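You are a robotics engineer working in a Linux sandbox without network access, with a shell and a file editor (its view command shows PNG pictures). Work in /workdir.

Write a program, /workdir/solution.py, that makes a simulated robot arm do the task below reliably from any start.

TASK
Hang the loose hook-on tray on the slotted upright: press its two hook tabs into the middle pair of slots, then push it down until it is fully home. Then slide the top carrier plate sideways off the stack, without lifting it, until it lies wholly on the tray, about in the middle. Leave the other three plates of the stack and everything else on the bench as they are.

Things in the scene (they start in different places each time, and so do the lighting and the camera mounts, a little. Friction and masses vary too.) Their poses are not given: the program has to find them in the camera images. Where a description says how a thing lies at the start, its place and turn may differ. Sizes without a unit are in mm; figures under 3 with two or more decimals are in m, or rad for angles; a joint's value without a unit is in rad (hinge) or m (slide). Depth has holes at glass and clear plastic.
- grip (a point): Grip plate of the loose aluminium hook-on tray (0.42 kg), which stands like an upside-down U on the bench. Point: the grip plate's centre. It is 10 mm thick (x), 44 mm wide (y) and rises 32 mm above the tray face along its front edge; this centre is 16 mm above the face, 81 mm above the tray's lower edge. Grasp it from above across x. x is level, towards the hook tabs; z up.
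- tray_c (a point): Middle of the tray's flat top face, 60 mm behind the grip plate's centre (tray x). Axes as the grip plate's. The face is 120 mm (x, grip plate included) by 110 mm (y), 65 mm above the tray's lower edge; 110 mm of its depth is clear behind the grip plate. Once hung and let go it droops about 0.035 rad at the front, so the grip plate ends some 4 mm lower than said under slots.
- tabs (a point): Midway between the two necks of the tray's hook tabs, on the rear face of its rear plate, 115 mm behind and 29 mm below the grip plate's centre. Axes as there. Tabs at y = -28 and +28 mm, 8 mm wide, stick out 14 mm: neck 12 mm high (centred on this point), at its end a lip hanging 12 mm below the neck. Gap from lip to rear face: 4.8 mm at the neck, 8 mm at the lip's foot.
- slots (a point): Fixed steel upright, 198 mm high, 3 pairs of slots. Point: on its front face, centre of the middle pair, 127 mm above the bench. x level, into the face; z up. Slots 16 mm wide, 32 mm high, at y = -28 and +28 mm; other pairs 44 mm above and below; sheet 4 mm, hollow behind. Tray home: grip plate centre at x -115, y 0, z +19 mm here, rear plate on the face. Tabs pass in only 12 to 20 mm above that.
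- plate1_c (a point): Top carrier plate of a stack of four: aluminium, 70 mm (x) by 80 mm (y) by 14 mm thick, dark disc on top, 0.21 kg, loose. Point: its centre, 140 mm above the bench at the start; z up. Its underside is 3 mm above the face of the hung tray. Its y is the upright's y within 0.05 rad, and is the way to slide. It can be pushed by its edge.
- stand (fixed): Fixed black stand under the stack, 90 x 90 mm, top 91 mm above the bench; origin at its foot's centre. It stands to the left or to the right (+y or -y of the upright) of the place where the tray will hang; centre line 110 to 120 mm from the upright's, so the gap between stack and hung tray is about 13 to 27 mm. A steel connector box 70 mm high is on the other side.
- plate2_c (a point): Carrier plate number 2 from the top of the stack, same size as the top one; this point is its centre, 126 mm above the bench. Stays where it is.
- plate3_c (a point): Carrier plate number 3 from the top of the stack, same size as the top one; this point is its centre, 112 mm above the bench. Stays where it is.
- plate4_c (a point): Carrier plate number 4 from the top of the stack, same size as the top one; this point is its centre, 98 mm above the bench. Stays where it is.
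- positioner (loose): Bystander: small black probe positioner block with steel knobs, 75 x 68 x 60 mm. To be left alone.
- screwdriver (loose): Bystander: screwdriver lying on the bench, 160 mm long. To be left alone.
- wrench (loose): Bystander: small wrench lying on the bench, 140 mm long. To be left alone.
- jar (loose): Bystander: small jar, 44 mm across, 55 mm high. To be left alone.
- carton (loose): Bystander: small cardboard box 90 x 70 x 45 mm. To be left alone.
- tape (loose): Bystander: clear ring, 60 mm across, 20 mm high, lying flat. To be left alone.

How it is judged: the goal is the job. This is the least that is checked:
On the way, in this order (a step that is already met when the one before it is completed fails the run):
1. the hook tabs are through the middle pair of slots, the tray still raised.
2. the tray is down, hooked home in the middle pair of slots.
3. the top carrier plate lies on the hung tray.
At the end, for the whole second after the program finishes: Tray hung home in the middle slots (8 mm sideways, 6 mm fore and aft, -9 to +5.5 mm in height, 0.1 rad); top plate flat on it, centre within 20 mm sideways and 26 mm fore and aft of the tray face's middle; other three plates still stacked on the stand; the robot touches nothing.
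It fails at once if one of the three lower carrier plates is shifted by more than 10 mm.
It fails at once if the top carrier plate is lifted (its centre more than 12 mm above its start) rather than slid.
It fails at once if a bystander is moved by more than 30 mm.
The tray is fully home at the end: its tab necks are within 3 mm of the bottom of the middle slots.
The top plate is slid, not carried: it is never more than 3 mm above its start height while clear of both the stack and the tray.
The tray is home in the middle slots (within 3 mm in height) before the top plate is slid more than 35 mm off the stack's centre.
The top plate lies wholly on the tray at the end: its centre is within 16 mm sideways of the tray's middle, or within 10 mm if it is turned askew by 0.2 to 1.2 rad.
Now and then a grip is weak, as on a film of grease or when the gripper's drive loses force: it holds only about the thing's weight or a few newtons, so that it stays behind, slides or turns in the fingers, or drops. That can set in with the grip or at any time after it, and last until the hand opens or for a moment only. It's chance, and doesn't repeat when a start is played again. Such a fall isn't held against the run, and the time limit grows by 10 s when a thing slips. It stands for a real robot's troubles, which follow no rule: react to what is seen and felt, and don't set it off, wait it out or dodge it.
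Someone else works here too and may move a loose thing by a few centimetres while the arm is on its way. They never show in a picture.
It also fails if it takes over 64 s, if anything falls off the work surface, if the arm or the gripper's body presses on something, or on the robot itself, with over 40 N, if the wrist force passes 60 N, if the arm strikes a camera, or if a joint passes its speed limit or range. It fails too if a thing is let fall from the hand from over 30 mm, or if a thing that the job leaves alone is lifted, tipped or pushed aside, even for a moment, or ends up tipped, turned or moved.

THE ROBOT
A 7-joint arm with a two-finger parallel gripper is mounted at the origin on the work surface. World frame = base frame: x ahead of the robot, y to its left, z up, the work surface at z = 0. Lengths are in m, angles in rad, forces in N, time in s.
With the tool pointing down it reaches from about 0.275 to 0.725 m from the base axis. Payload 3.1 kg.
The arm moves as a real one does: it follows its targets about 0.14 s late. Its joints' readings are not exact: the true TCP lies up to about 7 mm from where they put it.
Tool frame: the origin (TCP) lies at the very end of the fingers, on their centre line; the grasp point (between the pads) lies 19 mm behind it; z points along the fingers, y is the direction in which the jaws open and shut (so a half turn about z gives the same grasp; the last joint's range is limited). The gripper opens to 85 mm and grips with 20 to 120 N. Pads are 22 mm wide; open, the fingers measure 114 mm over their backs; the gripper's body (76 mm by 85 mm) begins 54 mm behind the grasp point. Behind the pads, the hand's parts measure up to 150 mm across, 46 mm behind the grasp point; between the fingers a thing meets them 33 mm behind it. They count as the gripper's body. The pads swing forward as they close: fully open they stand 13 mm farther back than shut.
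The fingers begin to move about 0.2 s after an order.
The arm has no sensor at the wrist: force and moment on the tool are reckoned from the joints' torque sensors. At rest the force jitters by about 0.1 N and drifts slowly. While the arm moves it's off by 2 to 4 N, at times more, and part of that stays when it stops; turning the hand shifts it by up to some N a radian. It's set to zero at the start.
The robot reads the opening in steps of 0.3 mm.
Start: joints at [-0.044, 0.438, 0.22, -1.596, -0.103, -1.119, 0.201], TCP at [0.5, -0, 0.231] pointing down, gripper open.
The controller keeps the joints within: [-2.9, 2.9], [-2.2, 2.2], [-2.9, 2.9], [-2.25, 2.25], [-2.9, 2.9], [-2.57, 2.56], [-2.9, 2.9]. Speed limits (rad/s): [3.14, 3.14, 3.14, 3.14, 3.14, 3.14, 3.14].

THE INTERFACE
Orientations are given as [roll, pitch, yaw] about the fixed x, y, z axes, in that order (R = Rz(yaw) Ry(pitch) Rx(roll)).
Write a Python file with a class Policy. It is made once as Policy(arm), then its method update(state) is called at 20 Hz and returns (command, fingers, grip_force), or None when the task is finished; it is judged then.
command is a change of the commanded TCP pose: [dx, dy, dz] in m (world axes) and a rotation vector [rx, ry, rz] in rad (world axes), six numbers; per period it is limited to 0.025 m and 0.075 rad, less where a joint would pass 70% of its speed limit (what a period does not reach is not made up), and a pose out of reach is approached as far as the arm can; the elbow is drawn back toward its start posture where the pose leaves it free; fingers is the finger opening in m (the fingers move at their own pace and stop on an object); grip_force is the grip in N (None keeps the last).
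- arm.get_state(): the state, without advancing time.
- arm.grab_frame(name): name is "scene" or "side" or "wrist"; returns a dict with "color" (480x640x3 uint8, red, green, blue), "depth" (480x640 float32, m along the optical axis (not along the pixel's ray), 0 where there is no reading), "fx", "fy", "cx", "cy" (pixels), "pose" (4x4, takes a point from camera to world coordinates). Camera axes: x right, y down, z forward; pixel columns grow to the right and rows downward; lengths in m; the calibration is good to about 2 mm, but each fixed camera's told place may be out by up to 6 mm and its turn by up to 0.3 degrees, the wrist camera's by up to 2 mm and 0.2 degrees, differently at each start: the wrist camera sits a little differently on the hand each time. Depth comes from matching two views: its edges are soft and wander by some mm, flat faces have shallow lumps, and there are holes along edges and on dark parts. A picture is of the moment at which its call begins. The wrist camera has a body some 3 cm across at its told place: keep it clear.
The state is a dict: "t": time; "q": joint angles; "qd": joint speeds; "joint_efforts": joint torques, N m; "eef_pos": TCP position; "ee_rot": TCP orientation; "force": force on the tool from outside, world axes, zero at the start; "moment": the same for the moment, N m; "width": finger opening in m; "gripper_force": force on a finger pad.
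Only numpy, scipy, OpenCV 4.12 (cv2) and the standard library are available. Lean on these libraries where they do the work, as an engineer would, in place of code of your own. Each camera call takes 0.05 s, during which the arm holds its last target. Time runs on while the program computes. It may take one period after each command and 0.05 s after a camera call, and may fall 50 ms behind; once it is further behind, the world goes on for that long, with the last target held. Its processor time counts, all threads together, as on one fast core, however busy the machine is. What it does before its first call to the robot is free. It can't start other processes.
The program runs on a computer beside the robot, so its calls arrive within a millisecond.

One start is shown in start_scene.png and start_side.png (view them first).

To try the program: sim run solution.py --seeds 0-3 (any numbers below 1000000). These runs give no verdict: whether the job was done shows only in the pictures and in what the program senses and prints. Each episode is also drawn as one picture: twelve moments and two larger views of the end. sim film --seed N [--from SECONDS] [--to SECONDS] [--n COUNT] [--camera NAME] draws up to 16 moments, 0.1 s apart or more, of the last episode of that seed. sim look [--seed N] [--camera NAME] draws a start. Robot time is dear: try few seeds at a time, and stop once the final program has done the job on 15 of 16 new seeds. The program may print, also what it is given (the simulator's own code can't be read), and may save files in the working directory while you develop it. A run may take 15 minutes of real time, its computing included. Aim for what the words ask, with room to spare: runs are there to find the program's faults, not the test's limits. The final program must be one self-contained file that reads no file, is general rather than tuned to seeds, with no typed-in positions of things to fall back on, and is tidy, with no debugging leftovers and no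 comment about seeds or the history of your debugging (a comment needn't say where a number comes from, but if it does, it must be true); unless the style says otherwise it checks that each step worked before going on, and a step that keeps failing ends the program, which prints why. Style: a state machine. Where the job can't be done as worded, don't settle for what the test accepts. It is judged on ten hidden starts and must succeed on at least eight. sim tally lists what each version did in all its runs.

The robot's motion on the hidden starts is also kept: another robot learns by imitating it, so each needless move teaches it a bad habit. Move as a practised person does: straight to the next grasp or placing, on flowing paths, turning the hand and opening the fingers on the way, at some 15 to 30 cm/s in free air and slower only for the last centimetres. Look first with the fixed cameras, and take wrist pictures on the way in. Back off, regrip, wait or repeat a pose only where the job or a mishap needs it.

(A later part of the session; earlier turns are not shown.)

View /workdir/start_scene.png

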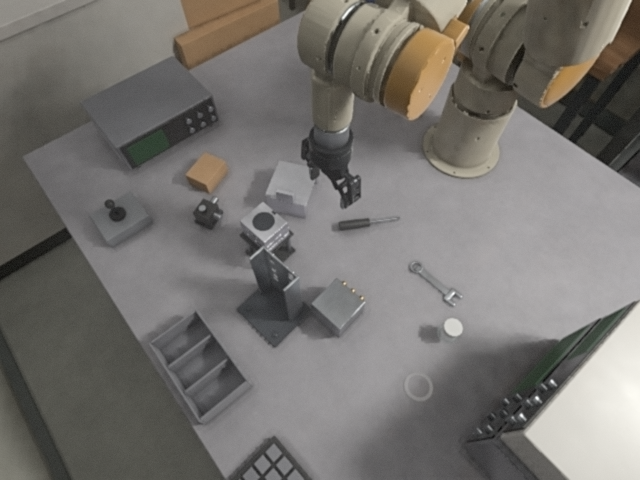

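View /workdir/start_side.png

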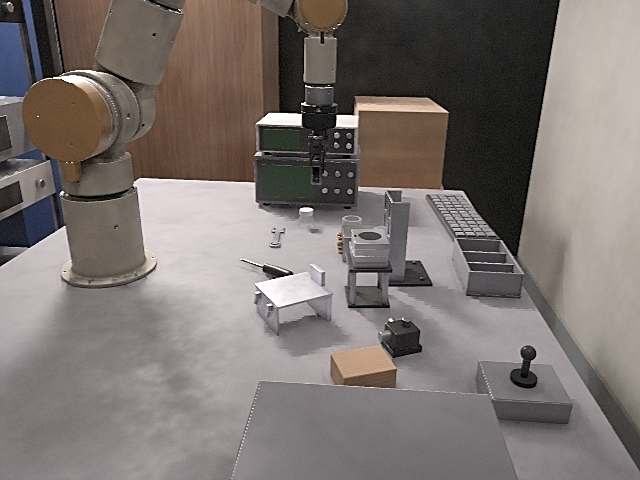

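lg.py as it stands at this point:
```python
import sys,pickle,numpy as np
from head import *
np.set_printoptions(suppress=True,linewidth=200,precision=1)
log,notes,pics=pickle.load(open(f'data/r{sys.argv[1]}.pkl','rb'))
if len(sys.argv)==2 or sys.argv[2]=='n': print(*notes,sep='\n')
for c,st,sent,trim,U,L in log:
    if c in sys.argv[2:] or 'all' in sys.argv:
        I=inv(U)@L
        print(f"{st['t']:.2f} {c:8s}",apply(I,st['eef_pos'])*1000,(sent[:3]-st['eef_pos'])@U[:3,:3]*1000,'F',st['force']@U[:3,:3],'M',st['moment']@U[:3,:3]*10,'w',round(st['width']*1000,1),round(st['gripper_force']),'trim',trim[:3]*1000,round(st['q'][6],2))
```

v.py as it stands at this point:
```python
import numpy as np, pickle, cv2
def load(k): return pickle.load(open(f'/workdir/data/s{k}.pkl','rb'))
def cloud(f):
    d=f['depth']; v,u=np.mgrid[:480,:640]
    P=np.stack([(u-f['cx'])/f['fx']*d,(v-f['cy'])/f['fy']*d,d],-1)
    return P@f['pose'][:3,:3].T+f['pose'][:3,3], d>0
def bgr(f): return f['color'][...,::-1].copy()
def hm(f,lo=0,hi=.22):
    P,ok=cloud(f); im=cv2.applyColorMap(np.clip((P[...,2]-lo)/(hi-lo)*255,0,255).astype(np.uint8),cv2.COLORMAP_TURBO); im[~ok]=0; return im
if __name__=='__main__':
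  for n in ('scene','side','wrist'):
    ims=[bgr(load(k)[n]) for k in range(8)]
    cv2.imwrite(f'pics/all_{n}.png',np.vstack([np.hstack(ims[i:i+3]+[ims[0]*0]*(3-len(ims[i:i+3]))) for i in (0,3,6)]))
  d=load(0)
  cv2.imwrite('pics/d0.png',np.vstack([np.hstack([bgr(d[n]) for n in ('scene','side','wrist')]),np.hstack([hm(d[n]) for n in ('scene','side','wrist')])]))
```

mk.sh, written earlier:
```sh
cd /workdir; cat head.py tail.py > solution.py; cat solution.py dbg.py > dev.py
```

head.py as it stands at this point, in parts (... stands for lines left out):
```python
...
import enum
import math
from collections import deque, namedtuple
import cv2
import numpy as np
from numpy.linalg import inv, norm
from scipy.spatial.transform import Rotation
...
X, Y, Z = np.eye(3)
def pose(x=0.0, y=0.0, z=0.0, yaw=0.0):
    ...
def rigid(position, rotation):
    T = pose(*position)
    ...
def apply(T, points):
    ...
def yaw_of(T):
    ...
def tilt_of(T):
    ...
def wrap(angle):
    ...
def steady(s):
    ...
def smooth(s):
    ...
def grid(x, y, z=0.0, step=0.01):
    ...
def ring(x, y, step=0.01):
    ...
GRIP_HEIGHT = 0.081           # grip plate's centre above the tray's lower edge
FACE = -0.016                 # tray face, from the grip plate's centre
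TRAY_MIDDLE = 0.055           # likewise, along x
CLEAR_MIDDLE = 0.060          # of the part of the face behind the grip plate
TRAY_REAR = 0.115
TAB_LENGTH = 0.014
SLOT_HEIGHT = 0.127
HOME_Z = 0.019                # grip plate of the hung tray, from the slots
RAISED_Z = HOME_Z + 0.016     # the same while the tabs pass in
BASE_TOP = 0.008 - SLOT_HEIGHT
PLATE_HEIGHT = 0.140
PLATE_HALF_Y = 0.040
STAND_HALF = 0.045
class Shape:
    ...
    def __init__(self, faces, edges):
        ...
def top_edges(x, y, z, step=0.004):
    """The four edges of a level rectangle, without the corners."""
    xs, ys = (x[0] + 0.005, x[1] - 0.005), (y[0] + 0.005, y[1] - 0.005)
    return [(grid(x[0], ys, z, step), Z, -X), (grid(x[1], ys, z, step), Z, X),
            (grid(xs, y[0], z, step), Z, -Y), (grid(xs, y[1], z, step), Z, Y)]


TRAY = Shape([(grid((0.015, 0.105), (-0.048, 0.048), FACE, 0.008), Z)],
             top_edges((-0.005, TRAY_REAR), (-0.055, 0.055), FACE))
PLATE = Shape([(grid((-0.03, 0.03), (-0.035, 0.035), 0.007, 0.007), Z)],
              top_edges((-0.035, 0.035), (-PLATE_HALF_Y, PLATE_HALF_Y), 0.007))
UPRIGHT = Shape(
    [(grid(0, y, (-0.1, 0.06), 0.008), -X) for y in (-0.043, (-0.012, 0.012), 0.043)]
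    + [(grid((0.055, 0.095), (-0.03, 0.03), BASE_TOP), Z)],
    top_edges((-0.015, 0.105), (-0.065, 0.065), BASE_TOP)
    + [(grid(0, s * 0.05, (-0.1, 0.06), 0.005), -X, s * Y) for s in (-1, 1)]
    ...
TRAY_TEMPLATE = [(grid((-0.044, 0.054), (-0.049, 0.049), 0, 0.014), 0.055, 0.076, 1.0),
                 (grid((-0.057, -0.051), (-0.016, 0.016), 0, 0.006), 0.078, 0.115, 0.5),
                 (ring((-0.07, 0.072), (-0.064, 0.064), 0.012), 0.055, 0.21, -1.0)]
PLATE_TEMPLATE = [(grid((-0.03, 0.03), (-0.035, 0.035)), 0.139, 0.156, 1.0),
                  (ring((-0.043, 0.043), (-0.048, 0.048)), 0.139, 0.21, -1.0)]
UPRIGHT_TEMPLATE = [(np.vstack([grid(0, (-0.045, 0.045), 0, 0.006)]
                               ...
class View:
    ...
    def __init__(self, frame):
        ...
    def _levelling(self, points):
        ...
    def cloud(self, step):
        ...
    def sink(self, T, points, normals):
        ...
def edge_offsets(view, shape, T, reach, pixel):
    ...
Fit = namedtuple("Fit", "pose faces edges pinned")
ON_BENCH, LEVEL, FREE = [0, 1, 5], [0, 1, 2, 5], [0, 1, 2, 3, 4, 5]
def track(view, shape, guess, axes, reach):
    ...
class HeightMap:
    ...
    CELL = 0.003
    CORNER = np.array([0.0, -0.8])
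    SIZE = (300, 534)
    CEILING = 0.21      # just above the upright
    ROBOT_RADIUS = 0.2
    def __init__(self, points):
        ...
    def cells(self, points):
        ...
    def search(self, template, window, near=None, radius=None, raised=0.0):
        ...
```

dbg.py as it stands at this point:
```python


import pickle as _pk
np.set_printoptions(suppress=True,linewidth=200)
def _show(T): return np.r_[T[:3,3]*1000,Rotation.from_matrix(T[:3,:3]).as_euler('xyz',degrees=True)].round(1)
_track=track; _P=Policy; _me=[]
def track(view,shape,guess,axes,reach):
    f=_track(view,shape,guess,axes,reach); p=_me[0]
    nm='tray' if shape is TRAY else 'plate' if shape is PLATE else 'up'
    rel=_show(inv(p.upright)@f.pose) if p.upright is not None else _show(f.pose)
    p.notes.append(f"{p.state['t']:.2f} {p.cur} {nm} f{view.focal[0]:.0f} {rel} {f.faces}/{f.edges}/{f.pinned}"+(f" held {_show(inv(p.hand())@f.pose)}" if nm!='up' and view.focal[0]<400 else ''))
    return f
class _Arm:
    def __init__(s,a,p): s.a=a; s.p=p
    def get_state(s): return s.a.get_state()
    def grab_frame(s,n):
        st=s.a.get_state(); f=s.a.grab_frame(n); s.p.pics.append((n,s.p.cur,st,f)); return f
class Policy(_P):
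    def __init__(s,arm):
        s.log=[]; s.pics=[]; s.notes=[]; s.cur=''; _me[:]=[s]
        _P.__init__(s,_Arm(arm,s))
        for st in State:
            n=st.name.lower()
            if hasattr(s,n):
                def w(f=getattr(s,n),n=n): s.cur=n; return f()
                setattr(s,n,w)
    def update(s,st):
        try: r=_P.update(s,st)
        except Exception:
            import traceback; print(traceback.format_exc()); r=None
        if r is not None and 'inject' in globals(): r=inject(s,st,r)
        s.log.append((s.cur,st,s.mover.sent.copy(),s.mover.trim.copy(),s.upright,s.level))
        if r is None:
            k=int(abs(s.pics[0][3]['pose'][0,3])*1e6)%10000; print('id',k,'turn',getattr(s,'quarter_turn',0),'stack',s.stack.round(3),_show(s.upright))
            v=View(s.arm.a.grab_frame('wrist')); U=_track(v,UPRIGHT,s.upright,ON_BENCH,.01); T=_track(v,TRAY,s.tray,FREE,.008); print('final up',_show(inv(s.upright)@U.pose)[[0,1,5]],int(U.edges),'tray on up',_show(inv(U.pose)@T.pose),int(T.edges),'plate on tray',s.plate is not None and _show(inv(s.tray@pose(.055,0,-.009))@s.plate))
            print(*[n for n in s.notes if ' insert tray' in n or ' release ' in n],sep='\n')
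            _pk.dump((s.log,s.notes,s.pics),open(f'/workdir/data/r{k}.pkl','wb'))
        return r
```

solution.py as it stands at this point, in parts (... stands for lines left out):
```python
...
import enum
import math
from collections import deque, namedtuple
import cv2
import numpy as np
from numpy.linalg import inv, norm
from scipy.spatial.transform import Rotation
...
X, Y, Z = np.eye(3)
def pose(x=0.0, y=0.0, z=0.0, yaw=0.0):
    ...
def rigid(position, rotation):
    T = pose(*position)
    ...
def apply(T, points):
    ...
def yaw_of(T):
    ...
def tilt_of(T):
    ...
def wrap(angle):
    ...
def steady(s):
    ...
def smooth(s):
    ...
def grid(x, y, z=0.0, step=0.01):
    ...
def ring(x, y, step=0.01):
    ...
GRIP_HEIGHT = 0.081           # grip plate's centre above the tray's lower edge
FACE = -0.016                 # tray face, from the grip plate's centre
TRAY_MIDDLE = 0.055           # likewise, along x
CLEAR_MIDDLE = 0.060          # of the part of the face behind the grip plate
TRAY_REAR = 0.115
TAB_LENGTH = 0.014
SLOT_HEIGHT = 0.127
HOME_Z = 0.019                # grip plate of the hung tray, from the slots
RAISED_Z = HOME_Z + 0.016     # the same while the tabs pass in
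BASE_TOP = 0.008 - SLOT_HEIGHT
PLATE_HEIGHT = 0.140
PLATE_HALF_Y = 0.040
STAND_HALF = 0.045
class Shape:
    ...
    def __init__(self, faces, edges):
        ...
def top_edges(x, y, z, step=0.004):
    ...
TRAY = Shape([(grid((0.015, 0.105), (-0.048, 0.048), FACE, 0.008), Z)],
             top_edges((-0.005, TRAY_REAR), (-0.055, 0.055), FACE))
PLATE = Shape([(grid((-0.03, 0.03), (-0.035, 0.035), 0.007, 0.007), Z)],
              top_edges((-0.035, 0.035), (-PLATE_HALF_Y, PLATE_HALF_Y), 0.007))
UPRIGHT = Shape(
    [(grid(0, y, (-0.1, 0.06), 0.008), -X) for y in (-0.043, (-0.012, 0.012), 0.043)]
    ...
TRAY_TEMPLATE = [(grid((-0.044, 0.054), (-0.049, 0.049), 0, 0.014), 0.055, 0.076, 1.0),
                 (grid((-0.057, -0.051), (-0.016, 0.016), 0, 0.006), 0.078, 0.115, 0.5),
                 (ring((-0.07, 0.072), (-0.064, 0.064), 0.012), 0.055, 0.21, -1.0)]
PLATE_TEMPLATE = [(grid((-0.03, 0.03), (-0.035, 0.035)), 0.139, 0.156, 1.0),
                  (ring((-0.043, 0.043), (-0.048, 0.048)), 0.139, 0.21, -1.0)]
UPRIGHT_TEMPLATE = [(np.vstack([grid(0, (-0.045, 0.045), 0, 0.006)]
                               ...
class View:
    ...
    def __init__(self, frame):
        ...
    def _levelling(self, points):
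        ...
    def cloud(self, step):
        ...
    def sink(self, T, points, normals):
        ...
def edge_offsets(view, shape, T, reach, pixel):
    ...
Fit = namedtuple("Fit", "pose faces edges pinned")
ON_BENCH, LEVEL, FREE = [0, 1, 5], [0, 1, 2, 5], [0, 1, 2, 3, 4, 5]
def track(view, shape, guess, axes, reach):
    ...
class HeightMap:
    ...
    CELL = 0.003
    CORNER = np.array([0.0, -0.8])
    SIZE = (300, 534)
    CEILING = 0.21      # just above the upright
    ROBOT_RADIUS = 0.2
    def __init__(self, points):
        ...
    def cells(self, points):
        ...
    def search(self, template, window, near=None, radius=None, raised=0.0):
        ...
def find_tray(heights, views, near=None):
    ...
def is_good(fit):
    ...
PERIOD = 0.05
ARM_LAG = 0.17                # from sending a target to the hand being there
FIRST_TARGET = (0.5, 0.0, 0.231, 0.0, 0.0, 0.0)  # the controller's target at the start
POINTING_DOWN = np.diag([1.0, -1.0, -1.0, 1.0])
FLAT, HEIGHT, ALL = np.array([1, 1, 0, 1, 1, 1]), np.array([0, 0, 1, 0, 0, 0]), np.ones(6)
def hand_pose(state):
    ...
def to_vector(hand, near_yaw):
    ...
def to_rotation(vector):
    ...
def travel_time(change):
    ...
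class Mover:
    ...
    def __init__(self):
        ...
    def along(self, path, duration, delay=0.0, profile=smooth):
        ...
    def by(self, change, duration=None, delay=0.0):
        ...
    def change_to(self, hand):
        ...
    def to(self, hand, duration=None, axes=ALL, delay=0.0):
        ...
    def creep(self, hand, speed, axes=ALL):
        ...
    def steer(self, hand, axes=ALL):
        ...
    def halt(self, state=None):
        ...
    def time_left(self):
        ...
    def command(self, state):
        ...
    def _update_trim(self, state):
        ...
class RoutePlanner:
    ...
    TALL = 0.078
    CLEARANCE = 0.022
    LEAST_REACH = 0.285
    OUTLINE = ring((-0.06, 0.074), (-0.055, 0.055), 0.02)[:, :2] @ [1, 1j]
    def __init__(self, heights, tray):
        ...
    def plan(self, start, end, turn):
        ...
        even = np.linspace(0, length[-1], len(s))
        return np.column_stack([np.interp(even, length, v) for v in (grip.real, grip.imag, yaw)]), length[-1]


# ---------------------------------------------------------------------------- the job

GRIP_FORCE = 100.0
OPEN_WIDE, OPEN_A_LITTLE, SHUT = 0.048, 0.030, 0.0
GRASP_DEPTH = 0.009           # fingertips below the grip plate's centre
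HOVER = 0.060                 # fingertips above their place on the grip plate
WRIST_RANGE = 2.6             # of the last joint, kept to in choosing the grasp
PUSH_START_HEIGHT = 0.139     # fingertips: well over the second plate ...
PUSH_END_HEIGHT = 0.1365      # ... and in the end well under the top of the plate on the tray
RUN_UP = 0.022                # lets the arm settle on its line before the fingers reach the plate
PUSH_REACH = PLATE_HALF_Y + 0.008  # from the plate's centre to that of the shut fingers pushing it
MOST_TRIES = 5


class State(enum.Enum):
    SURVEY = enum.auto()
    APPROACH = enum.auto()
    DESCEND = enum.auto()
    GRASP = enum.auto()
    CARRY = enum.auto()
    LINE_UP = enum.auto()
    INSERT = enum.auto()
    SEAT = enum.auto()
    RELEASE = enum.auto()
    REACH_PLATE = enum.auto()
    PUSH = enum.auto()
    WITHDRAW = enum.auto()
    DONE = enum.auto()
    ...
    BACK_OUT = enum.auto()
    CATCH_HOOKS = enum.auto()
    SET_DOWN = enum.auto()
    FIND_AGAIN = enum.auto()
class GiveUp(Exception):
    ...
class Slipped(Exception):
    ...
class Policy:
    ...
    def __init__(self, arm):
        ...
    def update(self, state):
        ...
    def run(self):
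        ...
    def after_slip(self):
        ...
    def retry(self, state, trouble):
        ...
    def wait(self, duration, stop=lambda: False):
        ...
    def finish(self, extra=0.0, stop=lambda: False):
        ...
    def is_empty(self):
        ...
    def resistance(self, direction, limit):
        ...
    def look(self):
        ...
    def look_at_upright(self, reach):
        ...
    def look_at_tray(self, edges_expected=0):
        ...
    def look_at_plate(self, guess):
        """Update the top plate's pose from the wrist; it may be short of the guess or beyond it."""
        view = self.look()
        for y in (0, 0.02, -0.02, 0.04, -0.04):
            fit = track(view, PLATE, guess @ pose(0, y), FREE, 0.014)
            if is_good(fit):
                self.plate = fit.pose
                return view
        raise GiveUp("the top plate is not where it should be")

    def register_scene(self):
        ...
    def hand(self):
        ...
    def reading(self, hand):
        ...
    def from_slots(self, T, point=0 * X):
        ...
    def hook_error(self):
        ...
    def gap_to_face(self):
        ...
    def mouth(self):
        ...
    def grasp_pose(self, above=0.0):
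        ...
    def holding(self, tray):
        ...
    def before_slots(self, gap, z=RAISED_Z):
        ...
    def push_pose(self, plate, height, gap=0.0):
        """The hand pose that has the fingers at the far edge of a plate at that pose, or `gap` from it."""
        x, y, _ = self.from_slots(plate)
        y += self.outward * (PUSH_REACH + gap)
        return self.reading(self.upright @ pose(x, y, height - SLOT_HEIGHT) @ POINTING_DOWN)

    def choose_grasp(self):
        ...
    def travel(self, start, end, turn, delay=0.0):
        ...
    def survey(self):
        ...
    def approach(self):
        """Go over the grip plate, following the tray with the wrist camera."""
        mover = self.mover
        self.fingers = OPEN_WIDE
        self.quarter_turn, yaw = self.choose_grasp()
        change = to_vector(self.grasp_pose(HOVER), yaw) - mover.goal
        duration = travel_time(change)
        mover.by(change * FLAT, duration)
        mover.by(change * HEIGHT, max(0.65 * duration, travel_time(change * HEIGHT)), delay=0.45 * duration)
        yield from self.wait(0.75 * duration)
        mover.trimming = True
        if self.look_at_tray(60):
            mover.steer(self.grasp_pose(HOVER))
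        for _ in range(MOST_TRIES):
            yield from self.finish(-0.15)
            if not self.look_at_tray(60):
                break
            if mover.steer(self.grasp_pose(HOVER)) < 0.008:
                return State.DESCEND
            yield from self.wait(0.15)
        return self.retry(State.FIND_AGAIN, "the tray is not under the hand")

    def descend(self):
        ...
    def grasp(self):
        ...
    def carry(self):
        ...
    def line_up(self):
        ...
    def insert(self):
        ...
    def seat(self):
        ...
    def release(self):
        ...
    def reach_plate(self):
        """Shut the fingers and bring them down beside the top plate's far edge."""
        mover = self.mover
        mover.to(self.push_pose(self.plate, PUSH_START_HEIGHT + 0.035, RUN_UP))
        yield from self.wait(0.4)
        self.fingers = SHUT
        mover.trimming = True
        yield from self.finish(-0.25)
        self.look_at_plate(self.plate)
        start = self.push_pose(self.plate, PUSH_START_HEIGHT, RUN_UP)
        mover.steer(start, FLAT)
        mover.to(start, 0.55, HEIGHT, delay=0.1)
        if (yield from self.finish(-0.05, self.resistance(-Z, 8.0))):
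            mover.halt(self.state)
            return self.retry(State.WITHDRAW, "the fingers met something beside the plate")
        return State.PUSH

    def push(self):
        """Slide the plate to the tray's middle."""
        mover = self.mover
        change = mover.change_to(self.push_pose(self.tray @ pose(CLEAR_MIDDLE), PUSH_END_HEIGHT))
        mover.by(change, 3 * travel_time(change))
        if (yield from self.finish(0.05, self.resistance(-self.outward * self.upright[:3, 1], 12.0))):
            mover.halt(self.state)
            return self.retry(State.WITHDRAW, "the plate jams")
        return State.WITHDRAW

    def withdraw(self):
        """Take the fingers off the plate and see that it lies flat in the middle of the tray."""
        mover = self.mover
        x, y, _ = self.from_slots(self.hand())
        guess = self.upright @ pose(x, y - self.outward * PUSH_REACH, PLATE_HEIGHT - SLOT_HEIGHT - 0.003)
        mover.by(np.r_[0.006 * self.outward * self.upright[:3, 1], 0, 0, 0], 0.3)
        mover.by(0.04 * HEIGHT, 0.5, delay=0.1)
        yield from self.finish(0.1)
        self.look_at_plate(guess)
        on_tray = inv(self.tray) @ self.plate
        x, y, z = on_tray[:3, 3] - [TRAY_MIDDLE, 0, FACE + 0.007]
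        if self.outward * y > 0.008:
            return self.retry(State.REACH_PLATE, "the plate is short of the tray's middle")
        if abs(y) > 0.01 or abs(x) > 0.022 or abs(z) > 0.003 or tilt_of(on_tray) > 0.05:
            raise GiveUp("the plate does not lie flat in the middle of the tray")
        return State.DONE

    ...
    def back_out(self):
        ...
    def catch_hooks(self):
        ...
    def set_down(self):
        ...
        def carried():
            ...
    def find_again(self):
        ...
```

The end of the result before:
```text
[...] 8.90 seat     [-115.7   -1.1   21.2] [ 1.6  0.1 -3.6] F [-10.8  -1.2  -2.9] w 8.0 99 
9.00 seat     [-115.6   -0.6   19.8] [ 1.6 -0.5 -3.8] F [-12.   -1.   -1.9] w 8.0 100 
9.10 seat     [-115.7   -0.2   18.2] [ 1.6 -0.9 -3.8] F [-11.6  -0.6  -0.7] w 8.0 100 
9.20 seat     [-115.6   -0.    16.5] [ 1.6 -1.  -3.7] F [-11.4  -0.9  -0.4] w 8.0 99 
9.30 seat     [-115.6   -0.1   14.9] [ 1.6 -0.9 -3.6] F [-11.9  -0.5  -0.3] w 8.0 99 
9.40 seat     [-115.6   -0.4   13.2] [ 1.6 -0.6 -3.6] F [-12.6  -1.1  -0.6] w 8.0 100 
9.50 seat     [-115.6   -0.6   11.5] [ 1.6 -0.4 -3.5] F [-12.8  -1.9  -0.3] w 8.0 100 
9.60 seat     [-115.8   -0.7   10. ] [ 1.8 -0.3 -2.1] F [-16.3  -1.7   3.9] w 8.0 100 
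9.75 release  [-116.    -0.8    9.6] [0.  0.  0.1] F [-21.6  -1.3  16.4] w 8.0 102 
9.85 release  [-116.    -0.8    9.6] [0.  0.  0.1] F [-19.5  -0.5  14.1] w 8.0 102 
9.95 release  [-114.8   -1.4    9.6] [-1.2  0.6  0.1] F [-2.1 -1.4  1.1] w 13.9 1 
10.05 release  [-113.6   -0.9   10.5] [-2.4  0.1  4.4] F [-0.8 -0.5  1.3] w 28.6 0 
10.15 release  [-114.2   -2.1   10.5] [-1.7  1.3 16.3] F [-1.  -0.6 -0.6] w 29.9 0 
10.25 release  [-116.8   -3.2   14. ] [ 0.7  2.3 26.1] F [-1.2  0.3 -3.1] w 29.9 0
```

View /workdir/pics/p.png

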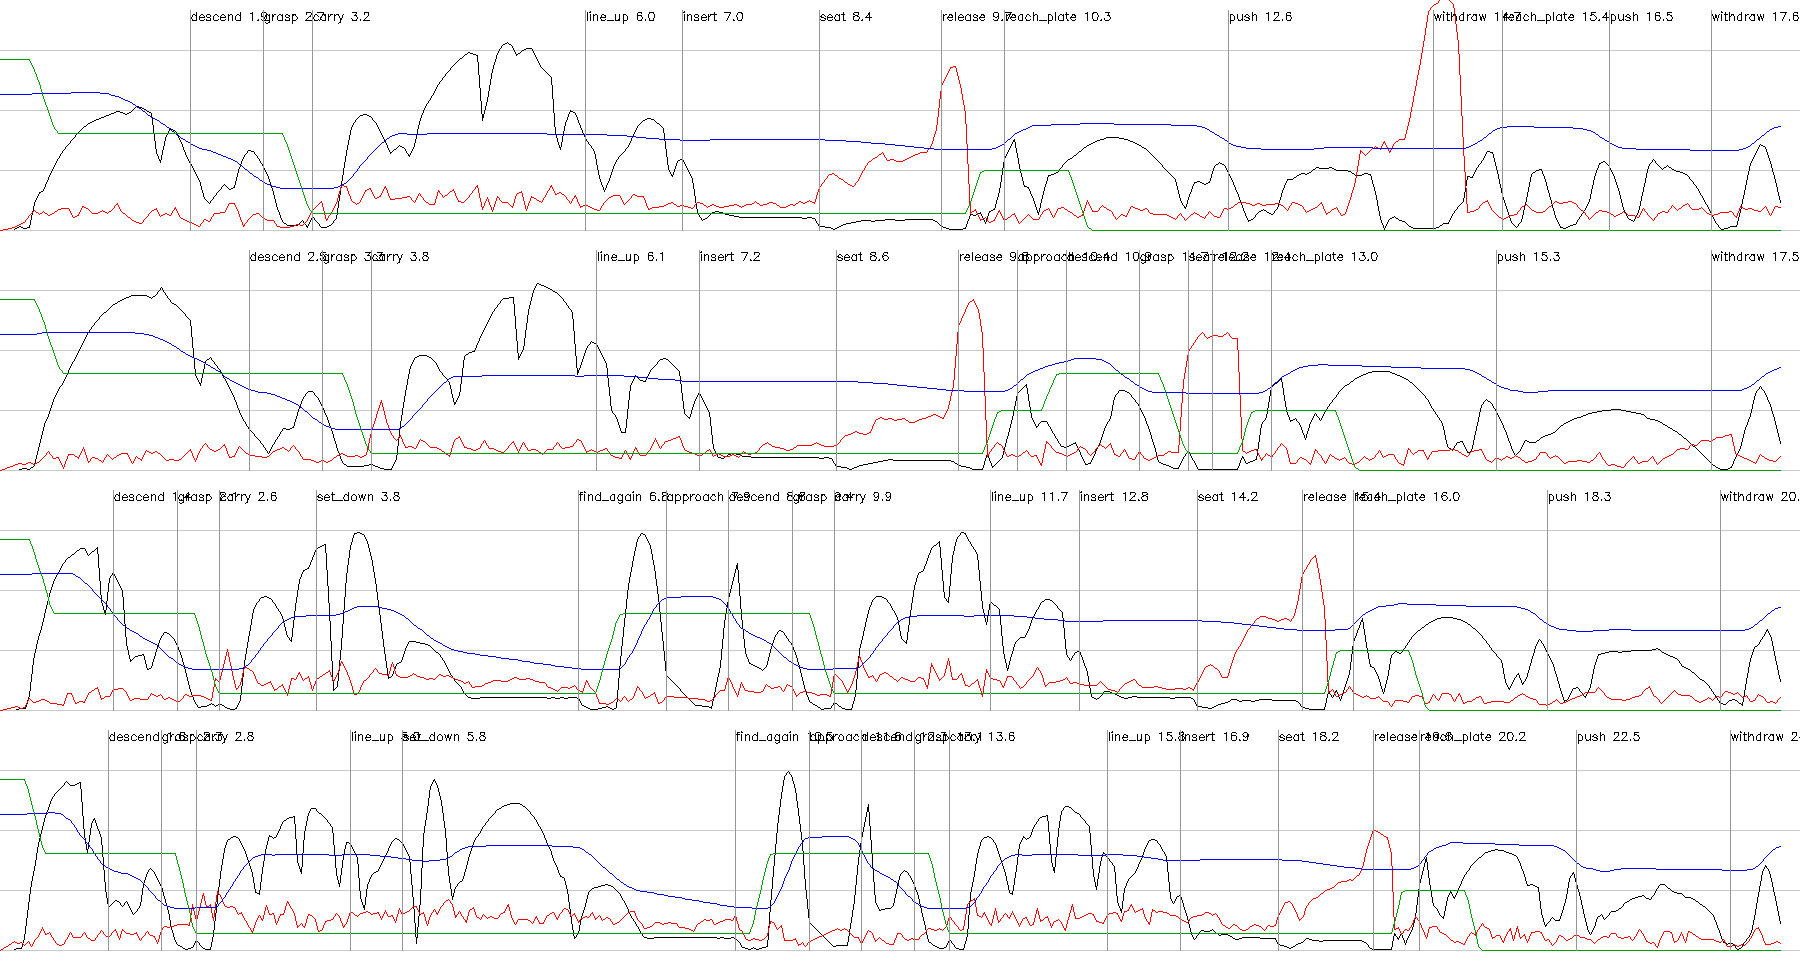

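```bash
cd /workdir; export OPENBLAS_NUM_THREADS=1; F='s/ w .*trim/ trim/'; python3 lg.py 5516 push withdraw | sed -E "$F" | awk '$1>13.4 && $1<15.1'; echo;  python3 lg.py 3746 push withdraw | sed -E "$F" | awk '$1>16.7 && $1<17.9' | awk 'NR%2'
python3 - <<'E'
import pickle,glob,numpy as np
np.set_printoptions(precision=1,suppress=True)
for f in glob.glob('data/r*.pkl'):
    log=pickle.load(open(f,'rb'))[0]; F=np.array([l[1]['force']@l[4][:3,:3] for l in log if l[0]=='push']); F-=F[0]; i=np.linalg.norm(F,axis=1).argmax(); print(f,F[i],i,len(F))
E
sim film --seed 12 --from 13.5 --to 15 --n 6 --camera wrist
```

View /workdir/pics/part_0_12.png

```text
13.45 push     [ -50.7 -143.9   10.7] [-0.7 17.6  0.3] F [-3.5  0.3 -0.2] M [-3.5 -7.2  6.4] trim [0.4 0.5 0.1] 0.45
13.50 push     [ -50.5 -138.8   11.4] [-1.3 17.4 -0.5] F [-3.6 -0.6  0.5] M [-0.5 -8.6  6.6] trim [0.4 0.5 0.1] 0.46
13.55 push     [ -50.3 -133.7   12.1] [-1.9 17.3 -1.3] F [-4.7 -0.2  0.1] M [ -2.  -10.7   8.6] trim [0.4 0.5 0.1] 0.47
13.60 push     [ -50.4 -128.6   12.7] [-2.2 17.2 -2. ] F [-2.4 -0.7  0.7] M [ 2.3 -5.8  3.8] trim [0.4 0.5 0.1] 0.48
13.65 push     [ -50.5 -123.4   13.4] [-2.5 17.  -2.8] F [-2.8 -0.4  1.5] M [ 2.1 -6.9  4.7] trim [0.4 0.5 0.1] 0.49
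13.70 push     [ -50.6 -118.5   14. ] [-2.8 17.  -3.4] F [-3.6 -0.5  0.7] M [ 0.9 -8.4  6.2] trim [0.4 0.5 0.1] 0.51
13.75 push     [ -50.9 -113.5   13.8] [-2.9 16.9 -3.3] F [-2.2 -0.3  1. ] M [-1.2 -5.6  4.3] trim [0.4 0.5 0.1] 0.52
13.80 push     [ -51.6 -108.6   13.1] [-2.6 16.7 -2.8] F [-2.4 -0.3  1.4] M [-0.9 -5.6  4.5] trim [0.4 0.5 0.1] 0.53
13.85 push     [ -52.2 -103.8   12.5] [-2.3 16.5 -2.2] F [-2.5 -0.3  4.7] M [-1.9 -6.   4.7] trim [0.4 0.5 0.1] 0.54
13.90 push     [-52.2 -99.2  12.5] [-2.6 16.4 -2.3] F [-2.2 -0.9  7.8] M [-0.8 -6.3  4.4] trim [0.4 0.5 0.1] 0.55
13.95 push     [-52.4 -94.7  12.4] [-2.5 11.9 -2.2] F [-1.8 -2.8 12.8] M [ 0.1 -5.4  3. ] trim [0.3 0.5 0.1] 0.56
14.00 push     [-52.5 -90.   12.4] [-2.3  7.2 -2.2] F [-2.1 -2.8 11.9] M [ 0.9 -6.1  3.3] trim [0.3 0.5 0. ] 0.57
14.05 push     [-52.8 -85.4  12.4] [-2.1  2.6 -2.3] F [-2.3 -0.6 13. ] M [-1.1 -6.7  4.8] trim [ 0.3  0.5 -0. ] 0.58
14.10 push     [-53.1 -82.3  12.3] [-1.8 -0.5 -2.2] F [-2.  -0.3 13.7] M [-0.1 -5.2  3.6] trim [ 0.2  0.5 -0.1] 0.59
14.15 push     [-53.2 -81.4  12.3] [-1.6 -1.4 -2.1] F [-2.2 -0.9 13.3] M [ 0.1 -6.   4. ] trim [ 0.1  0.5 -0.2] 0.59
14.20 push     [-53.2 -81.3  12.2] [-1.7 -1.5 -2.1] F [-3.1 -1.9 14.2] M [-0.9 -4.5  4.4] trim [-0.1  0.4 -0.4] 0.59
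14.25 push     [-53.2 -80.4  12.2] [-1.7 -2.4 -2. ] F [-2.2 -1.4 12.7] M [-2.1 -6.   4.4] trim [-0.2  0.1 -0.6] 0.59
14.30 push     [-53.2 -79.3  12.1] [-1.7 -3.5 -2. ] F [-2.2 -0.6 14.2] M [-2.3 -6.2  4.5] trim [-0.5 -0.2 -0.8] 0.6
14.35 push     [-53.2 -78.5  12. ] [-1.7 -4.3 -1.9] F [-2.1 -1.4 14.9] M [-2.3 -5.7  4.2] trim [-0.7 -0.6 -1. ] 0.6
14.40 push     [-53.2 -77.7  11.9] [-1.7 -5.1 -1.8] F [-2.4 -1.3 14.9] M [-0.8 -5.2  3.7] trim [-0.9 -1.1 -1.2] 0.6
14.45 push     [-53.2 -77.5  11.8] [-1.7 -5.3 -1.6] F [-3.  -0.4 18. ] M [ 2.4 -3.8  3.9] trim [-1.2 -1.6 -1.3] 0.6
14.50 push     [-53.2 -77.5  11.7] [-1.7 -5.3 -1.5] F [-3.4  0.3 22.5] M [ 5.4 -4.1  4.3] trim [-1.4 -2.1 -1.5] 0.6
14.55 push     [-53.2 -77.5  11.5] [-1.7 -5.3 -1.4] F [-4.   1.7 26.7] M [ 8.7 -3.1  4.4] trim [-1.6 -2.6 -1.6] 0.6
14.60 push     [-53.2 -77.4  11.4] [-1.7 -5.4 -1.2] F [-4.3  3.6 31.3] M [11.4 -2.   4.5] trim [-1.9 -3.1 -1.7] 0.6
14.65 push     [-53.2 -77.3  11.2] [-1.7 -5.5 -1.1] F [-4.3  5.4 35.7] M [15.1 -1.   4.3] trim [-2.1 -3.6 -1.8] 0.6
14.70 withdraw [-53.2 -77.3  11.1] [-1.7 -5.9 -1. ] F [-4.   6.6 36.5] M [17.6 -1.6  4.2] trim [-2.4 -4.1 -1.9] 0.6
14.75 withdraw [-53.2 -77.5  11.2] [-1.7 -6.8 -1.1] F [-3.2  6.7 37.2] M [18.4 -2.1  3.6] trim [-2.6 -4.6 -2. ] 0.61
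14.80 withdraw [-53.2 -78.   11.3] [-1.7 -7.8 -0.1] F [-3.   7.1 39.4] M [19.6 -1.8  3.3] trim [-2.8 -5.1 -2.2] 0.61
14.85 withdraw [-53.2 -78.6  11.4] [-1.7 -8.7  2.9] F [-1.8  7.6 37.8] M [20.9 -5.2  3.4] trim [-3.  -5.4 -2.3] 0.61
14.90 withdraw [-53.4 -79.9  11.4] [-1.4 -8.4  7.4] F [-1.7  7.4 36.9] M [18.8 -5.7  3.9] trim [-3.2 -5.7 -2.4] 0.61
14.95 withdraw [-53.7 -81.8  11.6] [-1.1 -7.  12.6] F [-1.6  5.4 30.6] M [16.6 -7.4  4.4] trim [-3.3 -5.9 -2.4] 0.61
15.00 withdraw [-54.4 -84.   12.1] [-0.5 -4.8 18. ] F [-0.7  3.1 13.4] M [ 7.6 -8.1  4.4] trim [-3.3 -6.  -2.4] 0.61
15.05 withdraw [-57.1 -87.4  13. ] [ 2.2 -1.4 23. ] F [-2.8 -1.  -0. ] M [ 2.3 -4.7  3.3] trim [-3.3 -6.  -2.3] 0.6

16.75 push     [-58.1  90.8  10.9] [ -0.3 -15.7  -0.8] F [-0.4 -0.9  0.3] M [-0.  -0.2 -0.2] trim [ 0.5 -0.3  0.2] 0.5
16.85 push     [-57.9  81.9  10.8] [ -0.3 -14.5  -0.8] F [-1.2  0.2  0.8] M [-0.7 -0.3  0.7] trim [ 0.5 -0.3  0.2] 0.49
16.95 push     [-57.7  73.5  10.6] [ -0.4 -12.9  -0.8] F [-0.2 -0.3  0.8] M [ 0.6 -0.  -0.1] trim [ 0.5 -0.3  0.2] 0.47
17.05 push     [-57.4  66.   10.6] [ -0.5 -11.   -0.9] F [-0.4  0.   2.3] M [ 0.8 -0.4 -0.1] trim [ 0.5 -0.3  0.2] 0.46
17.15 push     [-57.2  59.5  10.5] [-0.6 -8.7 -0.9] F [-0.2 -2.5  2.3] M [ 1.4  0.2 -1.6] trim [ 0.5 -0.3  0.2] 0.45
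17.25 push     [-57.1  54.2  10.4] [-0.7 -6.1 -0.9] F [-0.5 -1.8  2.9] M [ 1.5  0.4 -1.1] trim [ 0.4 -0.3  0.1] 0.44
17.35 push     [-57.   50.3  10.4] [-0.7 -3.1 -0.8] F [-1.4 -1.3  3.5] M [ 1.6  0.7 -0.9] trim [ 0.3 -0.4  0. ] 0.44
17.45 push     [-57.   48.   10.3] [-0.8 -0.8 -0.8] F [-0.6 -1.6  4.5] M [ 1.9  0.9 -1.1] trim [ 0.2 -0.4 -0.1] 0.43
17.55 withdraw [-57.   47.2  10.2] [-0.8  1.5 -0.7] F [ 0.3 -0.7  5.4] M [ 2.1  1.5 -1.1] trim [ 0.  -0.4 -0.2] 0.43
17.65 withdraw [-57.   47.2  10.2] [-0.7  4.4  3.5] F [ 1.  -1.3  5.5] M [-0.3  1.3 -1. ] trim [-0.1 -0.3 -0.4] 0.43
17.75 withdraw [-56.9  48.4  10.4] [-0.9  4.8 13.2] F [ 0.9 -2.5  0.6] M [-2.1  1.1 -0.8] trim [-0.2 -0.2 -0.4] 0.44
17.85 withdraw [-60.1  50.1  13.6] [ 2.3  3.1 21.8] F [-0.3 -1.5 -1.2] M [-0.1  0.8 -0.6] trim [-0.2 -0.1 -0.3] 0.45
data/r6555.pkl [-1.5 -0.9  2.6] 28 44
data/r7542.pkl [-1.1  0.1  3.5] 21 42
data/r5516.pkl [-0.9  4.4 35.7] 41 63
data/r2167.pkl [-0.7 -2.9  2.3] 24 41
data/r8318.pkl [ 3.   1.4 -0.4] 2 40
data/r3746.pkl [-1.1 -1.3  2.6] 42 44
data/r672.pkl [-1.7 -0.7  3.1] 16 41
data/r1940.pkl [-2.   4.  -0.7] 13 40
data/r9010.pkl [ 3.7 -1.   1.5] 13 46
data/r970.pkl [ 1.5  3.  -0.3] 19 40
data/r3314.pkl [ 1.2 -1.   3.4] 20 38
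data/r5341.pkl [0.6 3.2 3.4] 21 41
data/r1803.pkl [-0.7  3.  -3. ] 31 46
data/r2316.pkl [-2.5  0.4 -1.1] 9 42
data/r3259.pkl [-2.6 -4.4  1.7] 30 41
data/r7784.pkl [ 0.7  2.8 -1. ] 15 40
data/r3177.pkl [-2.6  1.2  1.9] 6 42
data/r5113.pkl [-2.1 -1.6  2.2] 22 41
picture: /workdir/pics/part_1_12.png
```

```text
The path /workdir/pics/part_0_12.png does not exist. Please provide a valid path.
```

```bash
cd /workdir; export OPENBLAS_NUM_THREADS=1; sim tally; cat > t8.py <<'E'
import pickle; from solution import *; from v import load
ims=[]
log,notes,pics=pickle.load(open('data/r3746.pkl','rb'))
sel=[[p for p in pics if p[1]==c and p[0]=='wrist'][0][2:] for c in('reach_plate','release')]+[(load(5)['st'],load(5)['wrist'])]
for st,f in sel:
    v=View(f); p=apply(inv(v.level@hand_pose(st)),v.cloud(1))*1000; p=p[(p[:,2]<2)&(abs(p[:,0])<45)&(abs(p[:,1])<80)]
    im=np.full((440,640,3),255,np.uint8); u=(320+p[:,1]*4).astype(int); w=(420+p[:,2]*4).astype(int); m=w>=0
    im[w[m],u[m]]=cv2.applyColorMap((p[m,0]*6).clip(0,255).astype(np.uint8)[:,None],cv2.COLORMAP_TURBO)[:,0]
    for k in range(-80,81,10): im[::3,min(639,320+4*k)]=0
    for k in range(0,101,10): im[420-4*k,::3]=0
    ims.append(im); print(st['width'])
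cv2.imwrite('pics/p.png',np.hstack(ims))
E
python3 t8.py
```

View /workdir/pics/p.png

```text
version 1, cap.py: 8 runs, on seeds 0-7; peak wrist force 0 N, highest fall 0 mm, largest shift of a thing to be left alone 0 mm
version 2, ex.py: 2 runs, on seeds 0-1; peak wrist force 8 N, highest fall 69 mm, largest shift of a thing to be left alone 171 mm
version 3, dev.py: 2 runs, on seeds 0-1; peak wrist force 0 N, highest fall 0 mm, largest shift of a thing to be left alone 0 mm
version 4, dev.py: 2 runs, on seeds 0-1; peak wrist force 16 N, highest fall 1 mm, largest shift of a thing to be left alone 0 mm
version 5, dev.py: 6 runs, on seeds 2-7; peak wrist force 29 N, highest fall 1 mm, largest shift of a thing to be left alone 5 mm
version 6, dev.py: 10 runs, on seeds 8-17; peak wrist force 30 N, highest fall 1 mm, largest shift of a thing to be left alone 0 mm
version 7, devi.py: 6 runs, on seeds 8-13; peak wrist force 61 N, highest fall 59 mm, largest shift of a thing to be left alone 71 mm
version 8, devi.py: 6 runs, on seeds 8-13; peak wrist force 29 N, highest fall 45 mm, largest shift of a thing to be left alone 246 mm
version 9, devi.py: 5 runs, on seeds 8-12; peak wrist force 24 N, highest fall 66 mm, largest shift of a thing to be left alone 1 mm
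version 10, devi.py: 5 runs, on seeds 8-12; peak wrist force 38 N, highest fall 41 mm, largest shift of a thing to be left alone 43 mm
The program as it stands hasn't run.
0.0
0.029876
0.085316
```

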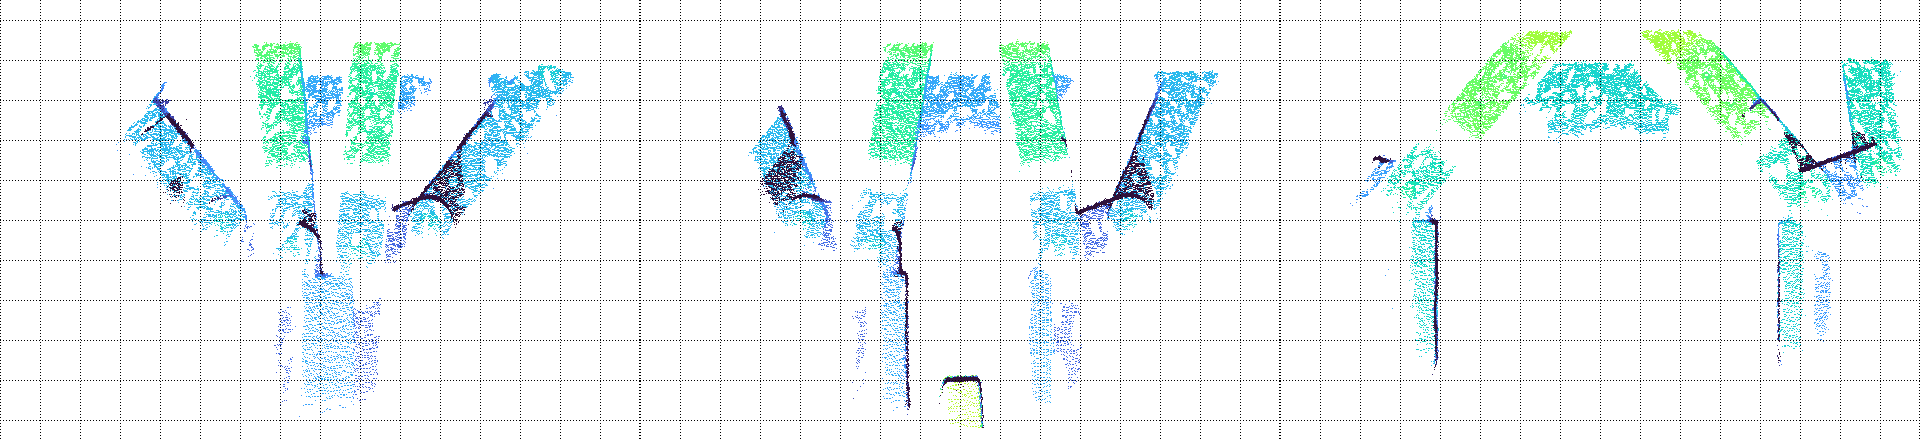

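```bash
cd /workdir; export OPENBLAS_NUM_THREADS=1; python3 - <<'E'
def rep(a,b):
    global s
    assert s.count(a)==1,a
    s=s.replace(a,b)
s=open('head.py').read()
rep("0.007, 0.007), Z)],","0.007, 0.004), Z)],")
rep("PLATE_HALF_Y), 0.007))","PLATE_HALF_Y), 0.007, 0.002))")
open('head.py','w').write(s)
s=open('tail.py').read()
rep("OPEN_WIDE, OPEN_A_LITTLE, SHUT = 0.048, 0.030, 0.0","OPEN_WIDE, OPEN_A_LITTLE, SHUT = 0.048, 0.030, 0.0\nPUSH_OPENING = 0.012          # two contacts keep the plate straight, and the linkage clears the upright")
rep("PUSH_END_HEIGHT = 0.1365 ","PUSH_END_HEIGHT = 0.137  ")
rep("PLATE_HALF_Y + 0.008  # from the plate's centre to that of the shut fingers pushing it","PLATE_HALF_Y + 0.011  # from the plate's centre to the pads' centre line as they push")
rep('''        """The hand pose that has the fingers at the far edge of a plate at that pose, or `gap` from it."""''',
'''        """The hand pose that has the pads' flat sides at the far edge of a plate, or `gap` from it.

        The fingers' backs have a rib, under which the plate's edge could wedge.
        """''')
rep("pose(x, y, height - SLOT_HEIGHT)","pose(x, y, height - SLOT_HEIGHT, self.quarter_turn)")
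rep('"""Shut the fingers and bring them down beside','"""Bring the fingers over the stack and down beside')
rep("""        yield from self.wait(0.4)
        self.fingers = SHUT
        mover.trimming = True
        yield from self.finish(-0.25)
        self.look_at_plate(self.plate)
""","""        self.fingers = PUSH_OPENING
        yield from self.finish(-0.2, lambda: 0.01 < (inv(self.hand()) @ self.plate)[0, 3] < 0.06)
        self.look_at_plate(self.plate)
""")
rep("""        mover.to(start, 0.55, HEIGHT, delay=0.1)
""","""        yield from self.finish(-0.15)
        mover.to(start, 0.55, HEIGHT)
""")
rep("""        if (yield from self.finish(0.05, self.resistance(-self.outward * self.upright[:3, 1], 12.0))):""",
"""        jammed, pressing = self.resistance(-self.outward * self.upright[:3, 1], 12.0), self.resistance(-Z, 10.0)
        if (yield from self.finish(0.05, lambda: jammed() or pressing())):""")
rep("""0.006 * self.outward""","0.004 * self.outward")
rep("mover.by(0.04 * HEIGHT, 0.5, delay=0.1)","mover.by(0.06 * HEIGHT, 0.55, delay=0.1)")
rep("""                self.plate = fit.pose
                return view""","""                self.plate = fit.pose
                return""")
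open('tail.py','w').write(s)
s=open('dbg.py').read()
rep("if ' insert tray' in n or ' release ' in n","if ' insert tray' in n or ' release ' in n or ' plate f385' in n")
i=s.index("            v=View"); j=s.index("'plate on tray'"); s=s[:i]+"            print("+s[j:]
open('dbg.py','w').write(s)
E
sh mk.sh; sim run dev.py --seeds 4-9; sim tally | tail -2
```

```text
seed 4: ran (15.43 s, 0.13 s of it while the program computed)
  peaks (forces smoothed over 0.04 s; joint_speed as a share of its limit): {'wrist_N': 19.04, 'joint_speed': 0.2}
  printed:
    Done: the tray is home and the top plate lies on it.
    id 5113 turn 1.5707963267948966 stack [-0.051 -0.111  0.013] [638.8 173.3 127.    0.    0.  -10. ]
    plate on tray [ 6.   0.7  0.1  0.1 -0.1  0.1]
    7.88 insert tray f385 [-114.2   -0.5   34.8   -0.1    0.1   -0.2] 122/39/True held [ -0.2   1.5  -8.8 180.   -0.3  90.1]
    9.73 release tray f385 [-117.4   -1.6   15.1   -0.1   -1.7    0.1] 120/47/True held [   2.2    0.     4.1 -179.6    2.2   90.1]
    10.53 reach_plate plate f385 [ -49.7 -114.    13.    -0.2    0.1   -0.6] 278/104/True held [  14.2   21.6   37.9 -180.    -0.    90.8]
    14.08 withdraw plate f385 [-56.2  -0.9   8.   -0.   -1.8   0.2] 304/134/True held [ 54.    0.8  60.3 179.9   1.7  89.9]
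seed 5: ran (16.84 s, 0.09 s of it while the program computed)
  peaks (forces smoothed over 0.04 s; joint_speed as a share of its limit): {'wrist_N': 18.19, 'joint_speed': 0.38}
  printed:
    Done: the tray is home and the top plate lies on it.
    id 5341 turn -1.5707963267948966 stack [-0.058  0.114  0.013] [686.2  86.7 127.    0.    0.   -4.4]
    plate on tray [ 3.7 -3.   0.  -0.1 -0.1  0.2]
    9.19 insert tray f385 [-114.1    0.2   34.7    0.1    0.1   -0.2] 105/34/True held [  0.6   2.  -10.  179.9  -0.1 -90.1]
    11.09 release tray f385 [-116.8   -1.4   15.3    0.1   -1.7   -0.2] 107/43/True held [  -0.6    0.4    1.5 -179.8    2.4  -90.1]
    11.89 reach_plate plate f385 [-56.5 113.2  13.2   0.1   0.1   0.8] 250/97/True held [ 13.7 -16.4  38.4 179.8  -0.2 -91.1]
    15.49 withdraw plate f385 [-57.9  -4.5   8.1   0.   -1.8   0.1] 304/134/True held [  58.3    2.2   61.1 -180.     1.6  -90.1]
seed 6: ran (15.09 s, 0.14 s of it while the program computed)
  peaks (forces smoothed over 0.04 s; joint_speed as a share of its limit): {'wrist_N': 20.11, 'joint_speed': 0.38}
  printed:
    Done: the tray is home and the top plate lies on it.
    id 672 turn -1.5707963267948966 stack [-0.048  0.115  0.013] [570.9  49.4 127.    0.    0.   -2.3]
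    plate on tray [ 7.1 -0.6  0.1 -0.1 -0.1 -0.1]
    7.49 insert tray f385 [-114.1    0.1   34.9   -0.    -0.    -0.3] 108/36/True held [  0.4   2.1 -10.3 179.8  -0.  -89.9]
    9.34 release tray f385 [-117.3   -1.1   15.4   -0.    -1.6   -0. ] 114/46/True held [  -0.2    1.8    3.5 -179.9    2.1  -90.1]
    10.14 reach_plate plate f385 [-49.2 114.8  13.2   0.3   0.   -1. ] 256/96/True held [ 11.  -18.4  38.  180.   -0.2 -89.3]
    13.74 withdraw plate f385 [-55.   -1.8   8.3  -0.1  -1.8  -0.1] 304/134/True held [ 55.4  -1.4  60.8 179.9   1.5 -90. ]
seed 7: ran (16.35 s, 0.1 s of it while the program computed)
  peaks (forces smoothed over 0.04 s; joint_speed as a share of its limit): {'wrist_N': 29.09, 'joint_speed': 0.47}
  printed:
    Done: the tray is home and the top plate lies on it.
    id 3259 turn 1.5707963267948966 stack [-0.05  -0.113  0.013] [551.4 239.7 127.    0.    0.   -6.4]
    plate on tray [ 5.7  0.1  0.2  0.  -0.2  0. ]
    8.80 insert tray f385 [-115.6   -0.    34.6    0.     0.2   -0.1] 126/41/True held [   0.6    0.6   -8.9 -179.9   -0.1   90.1]
    10.60 release tray f385 [-117.7   -0.2   15.7   -0.    -1.8    0.3] 125/49/True held [   1.9   -1.2    5.5 -179.5    2.4   89.9]
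    11.40 reach_plate plate f385 [ -51.1 -114.4   13.8   -0.1    0.1    0.5] 273/101/True held [  11.4   18.9   36.8 -179.9    0.    89.7]
    15.00 withdraw plate f385 [-56.7   0.3   8.8   0.   -2.    0.4] 304/134/True held [  53.9    0.6   59.3 -180.     1.8   89.8]
seed 8: ran (16.45 s, 0.05 s of it while the program computed)
  peaks (forces smoothed over 0.04 s; joint_speed as a share of its limit): {'wrist_N': 20.51, 'joint_speed': 0.36}; upsets: ['bracket was moved 16 mm at 2.0 s']
  printed:
    Done: the tray is home and the top plate lies on it.
    id 2316 turn -1.5707963267948966 stack [-0.052  0.113  0.013] [587.4  86.3 127.    0.    0.    7.3]
    plate on tray [ 5.5 -0.1  0.2 -0.1 -0.3  0.1]
    8.90 insert tray f385 [-113.8    0.6   34.5    0.    -0.    -0.3] 108/35/True held [  0.4   0.9 -10.6 179.9  -0.3 -89.8]
    10.75 release tray f385 [-116.9   -0.4   15.1    0.    -1.7   -0.1] 113/48/True held [  -0.3    0.9    2.8 -179.9    2.   -90. ]
    11.55 reach_plate plate f385 [-51.8 113.2  13.    0.1   0.1   0.3] 259/100/True held [ 14.  -17.5  37.9 179.6  -0.4 -90.6]
    15.10 withdraw plate f385 [-56.1  -0.6   8.1  -0.1  -2.    0. ] 304/134/True held [ 55.1   0.   60.6 180.    1.8 -90.1]
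seed 9: ran (15.1 s)
  peaks (forces smoothed over 0.04 s; joint_speed as a share of its limit): {'wrist_N': 18.19, 'joint_speed': 0.38}; upsets: ['bracket was moved 22 mm at 1.2 s']
  printed:
    Done: the tray is home and the top plate lies on it.
    id 6555 turn 1.5707963267948966 stack [-0.052  0.118  0.013] [686.4 125.9 127.    0.    0.    7.1]
    plate on tray [ 4.3  0.6  0.2 -0.1  0.1  0.9]
    7.40 insert tray f385 [-114.3   -1.3   34.9   -0.1    0.     0.1] 126/41/True held [  0.1   2.4  -8.4 180.   -0.2  90. ]
    9.30 release tray f385 [-117.3   -0.7   15.     0.1   -1.8   -0.2] 124/47/True held [   1.7    1.7    4.2 -179.8    2.4   89.6]
    9.90 reach_plate plate f385 [-50.9 119.9  13.    0.    0.    1.3] 304/129/True held [ 49.8  40.4  40.3 179.8  -0.2  88.2]
    13.75 withdraw plate f385 [-57.7  -0.3   8.1  -0.   -1.7   0.6] 71/34/True held [ -54.7   -1.5   61.2 -180.     1.4   89.3]
seed 4 drawn, picture: /workdir/pics/film_58_4.png
seed 5 drawn, picture: /workdir/pics/film_58_5.png
seed 6 drawn, picture: /workdir/pics/film_58_6.png
seed 7 drawn, picture: /workdir/pics/film_58_7.png
seed 8 drawn, picture: /workdir/pics/film_58_8.png
seed 9 drawn, picture: /workdir/pics/film_58_9.png
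6 run
version 11, dev.py: 6 runs, on seeds 4-9; peak wrist force 29 N, highest fall 0 mm, largest shift of a thing to be left alone 0 mm
The program as it stands hasn't run.
```

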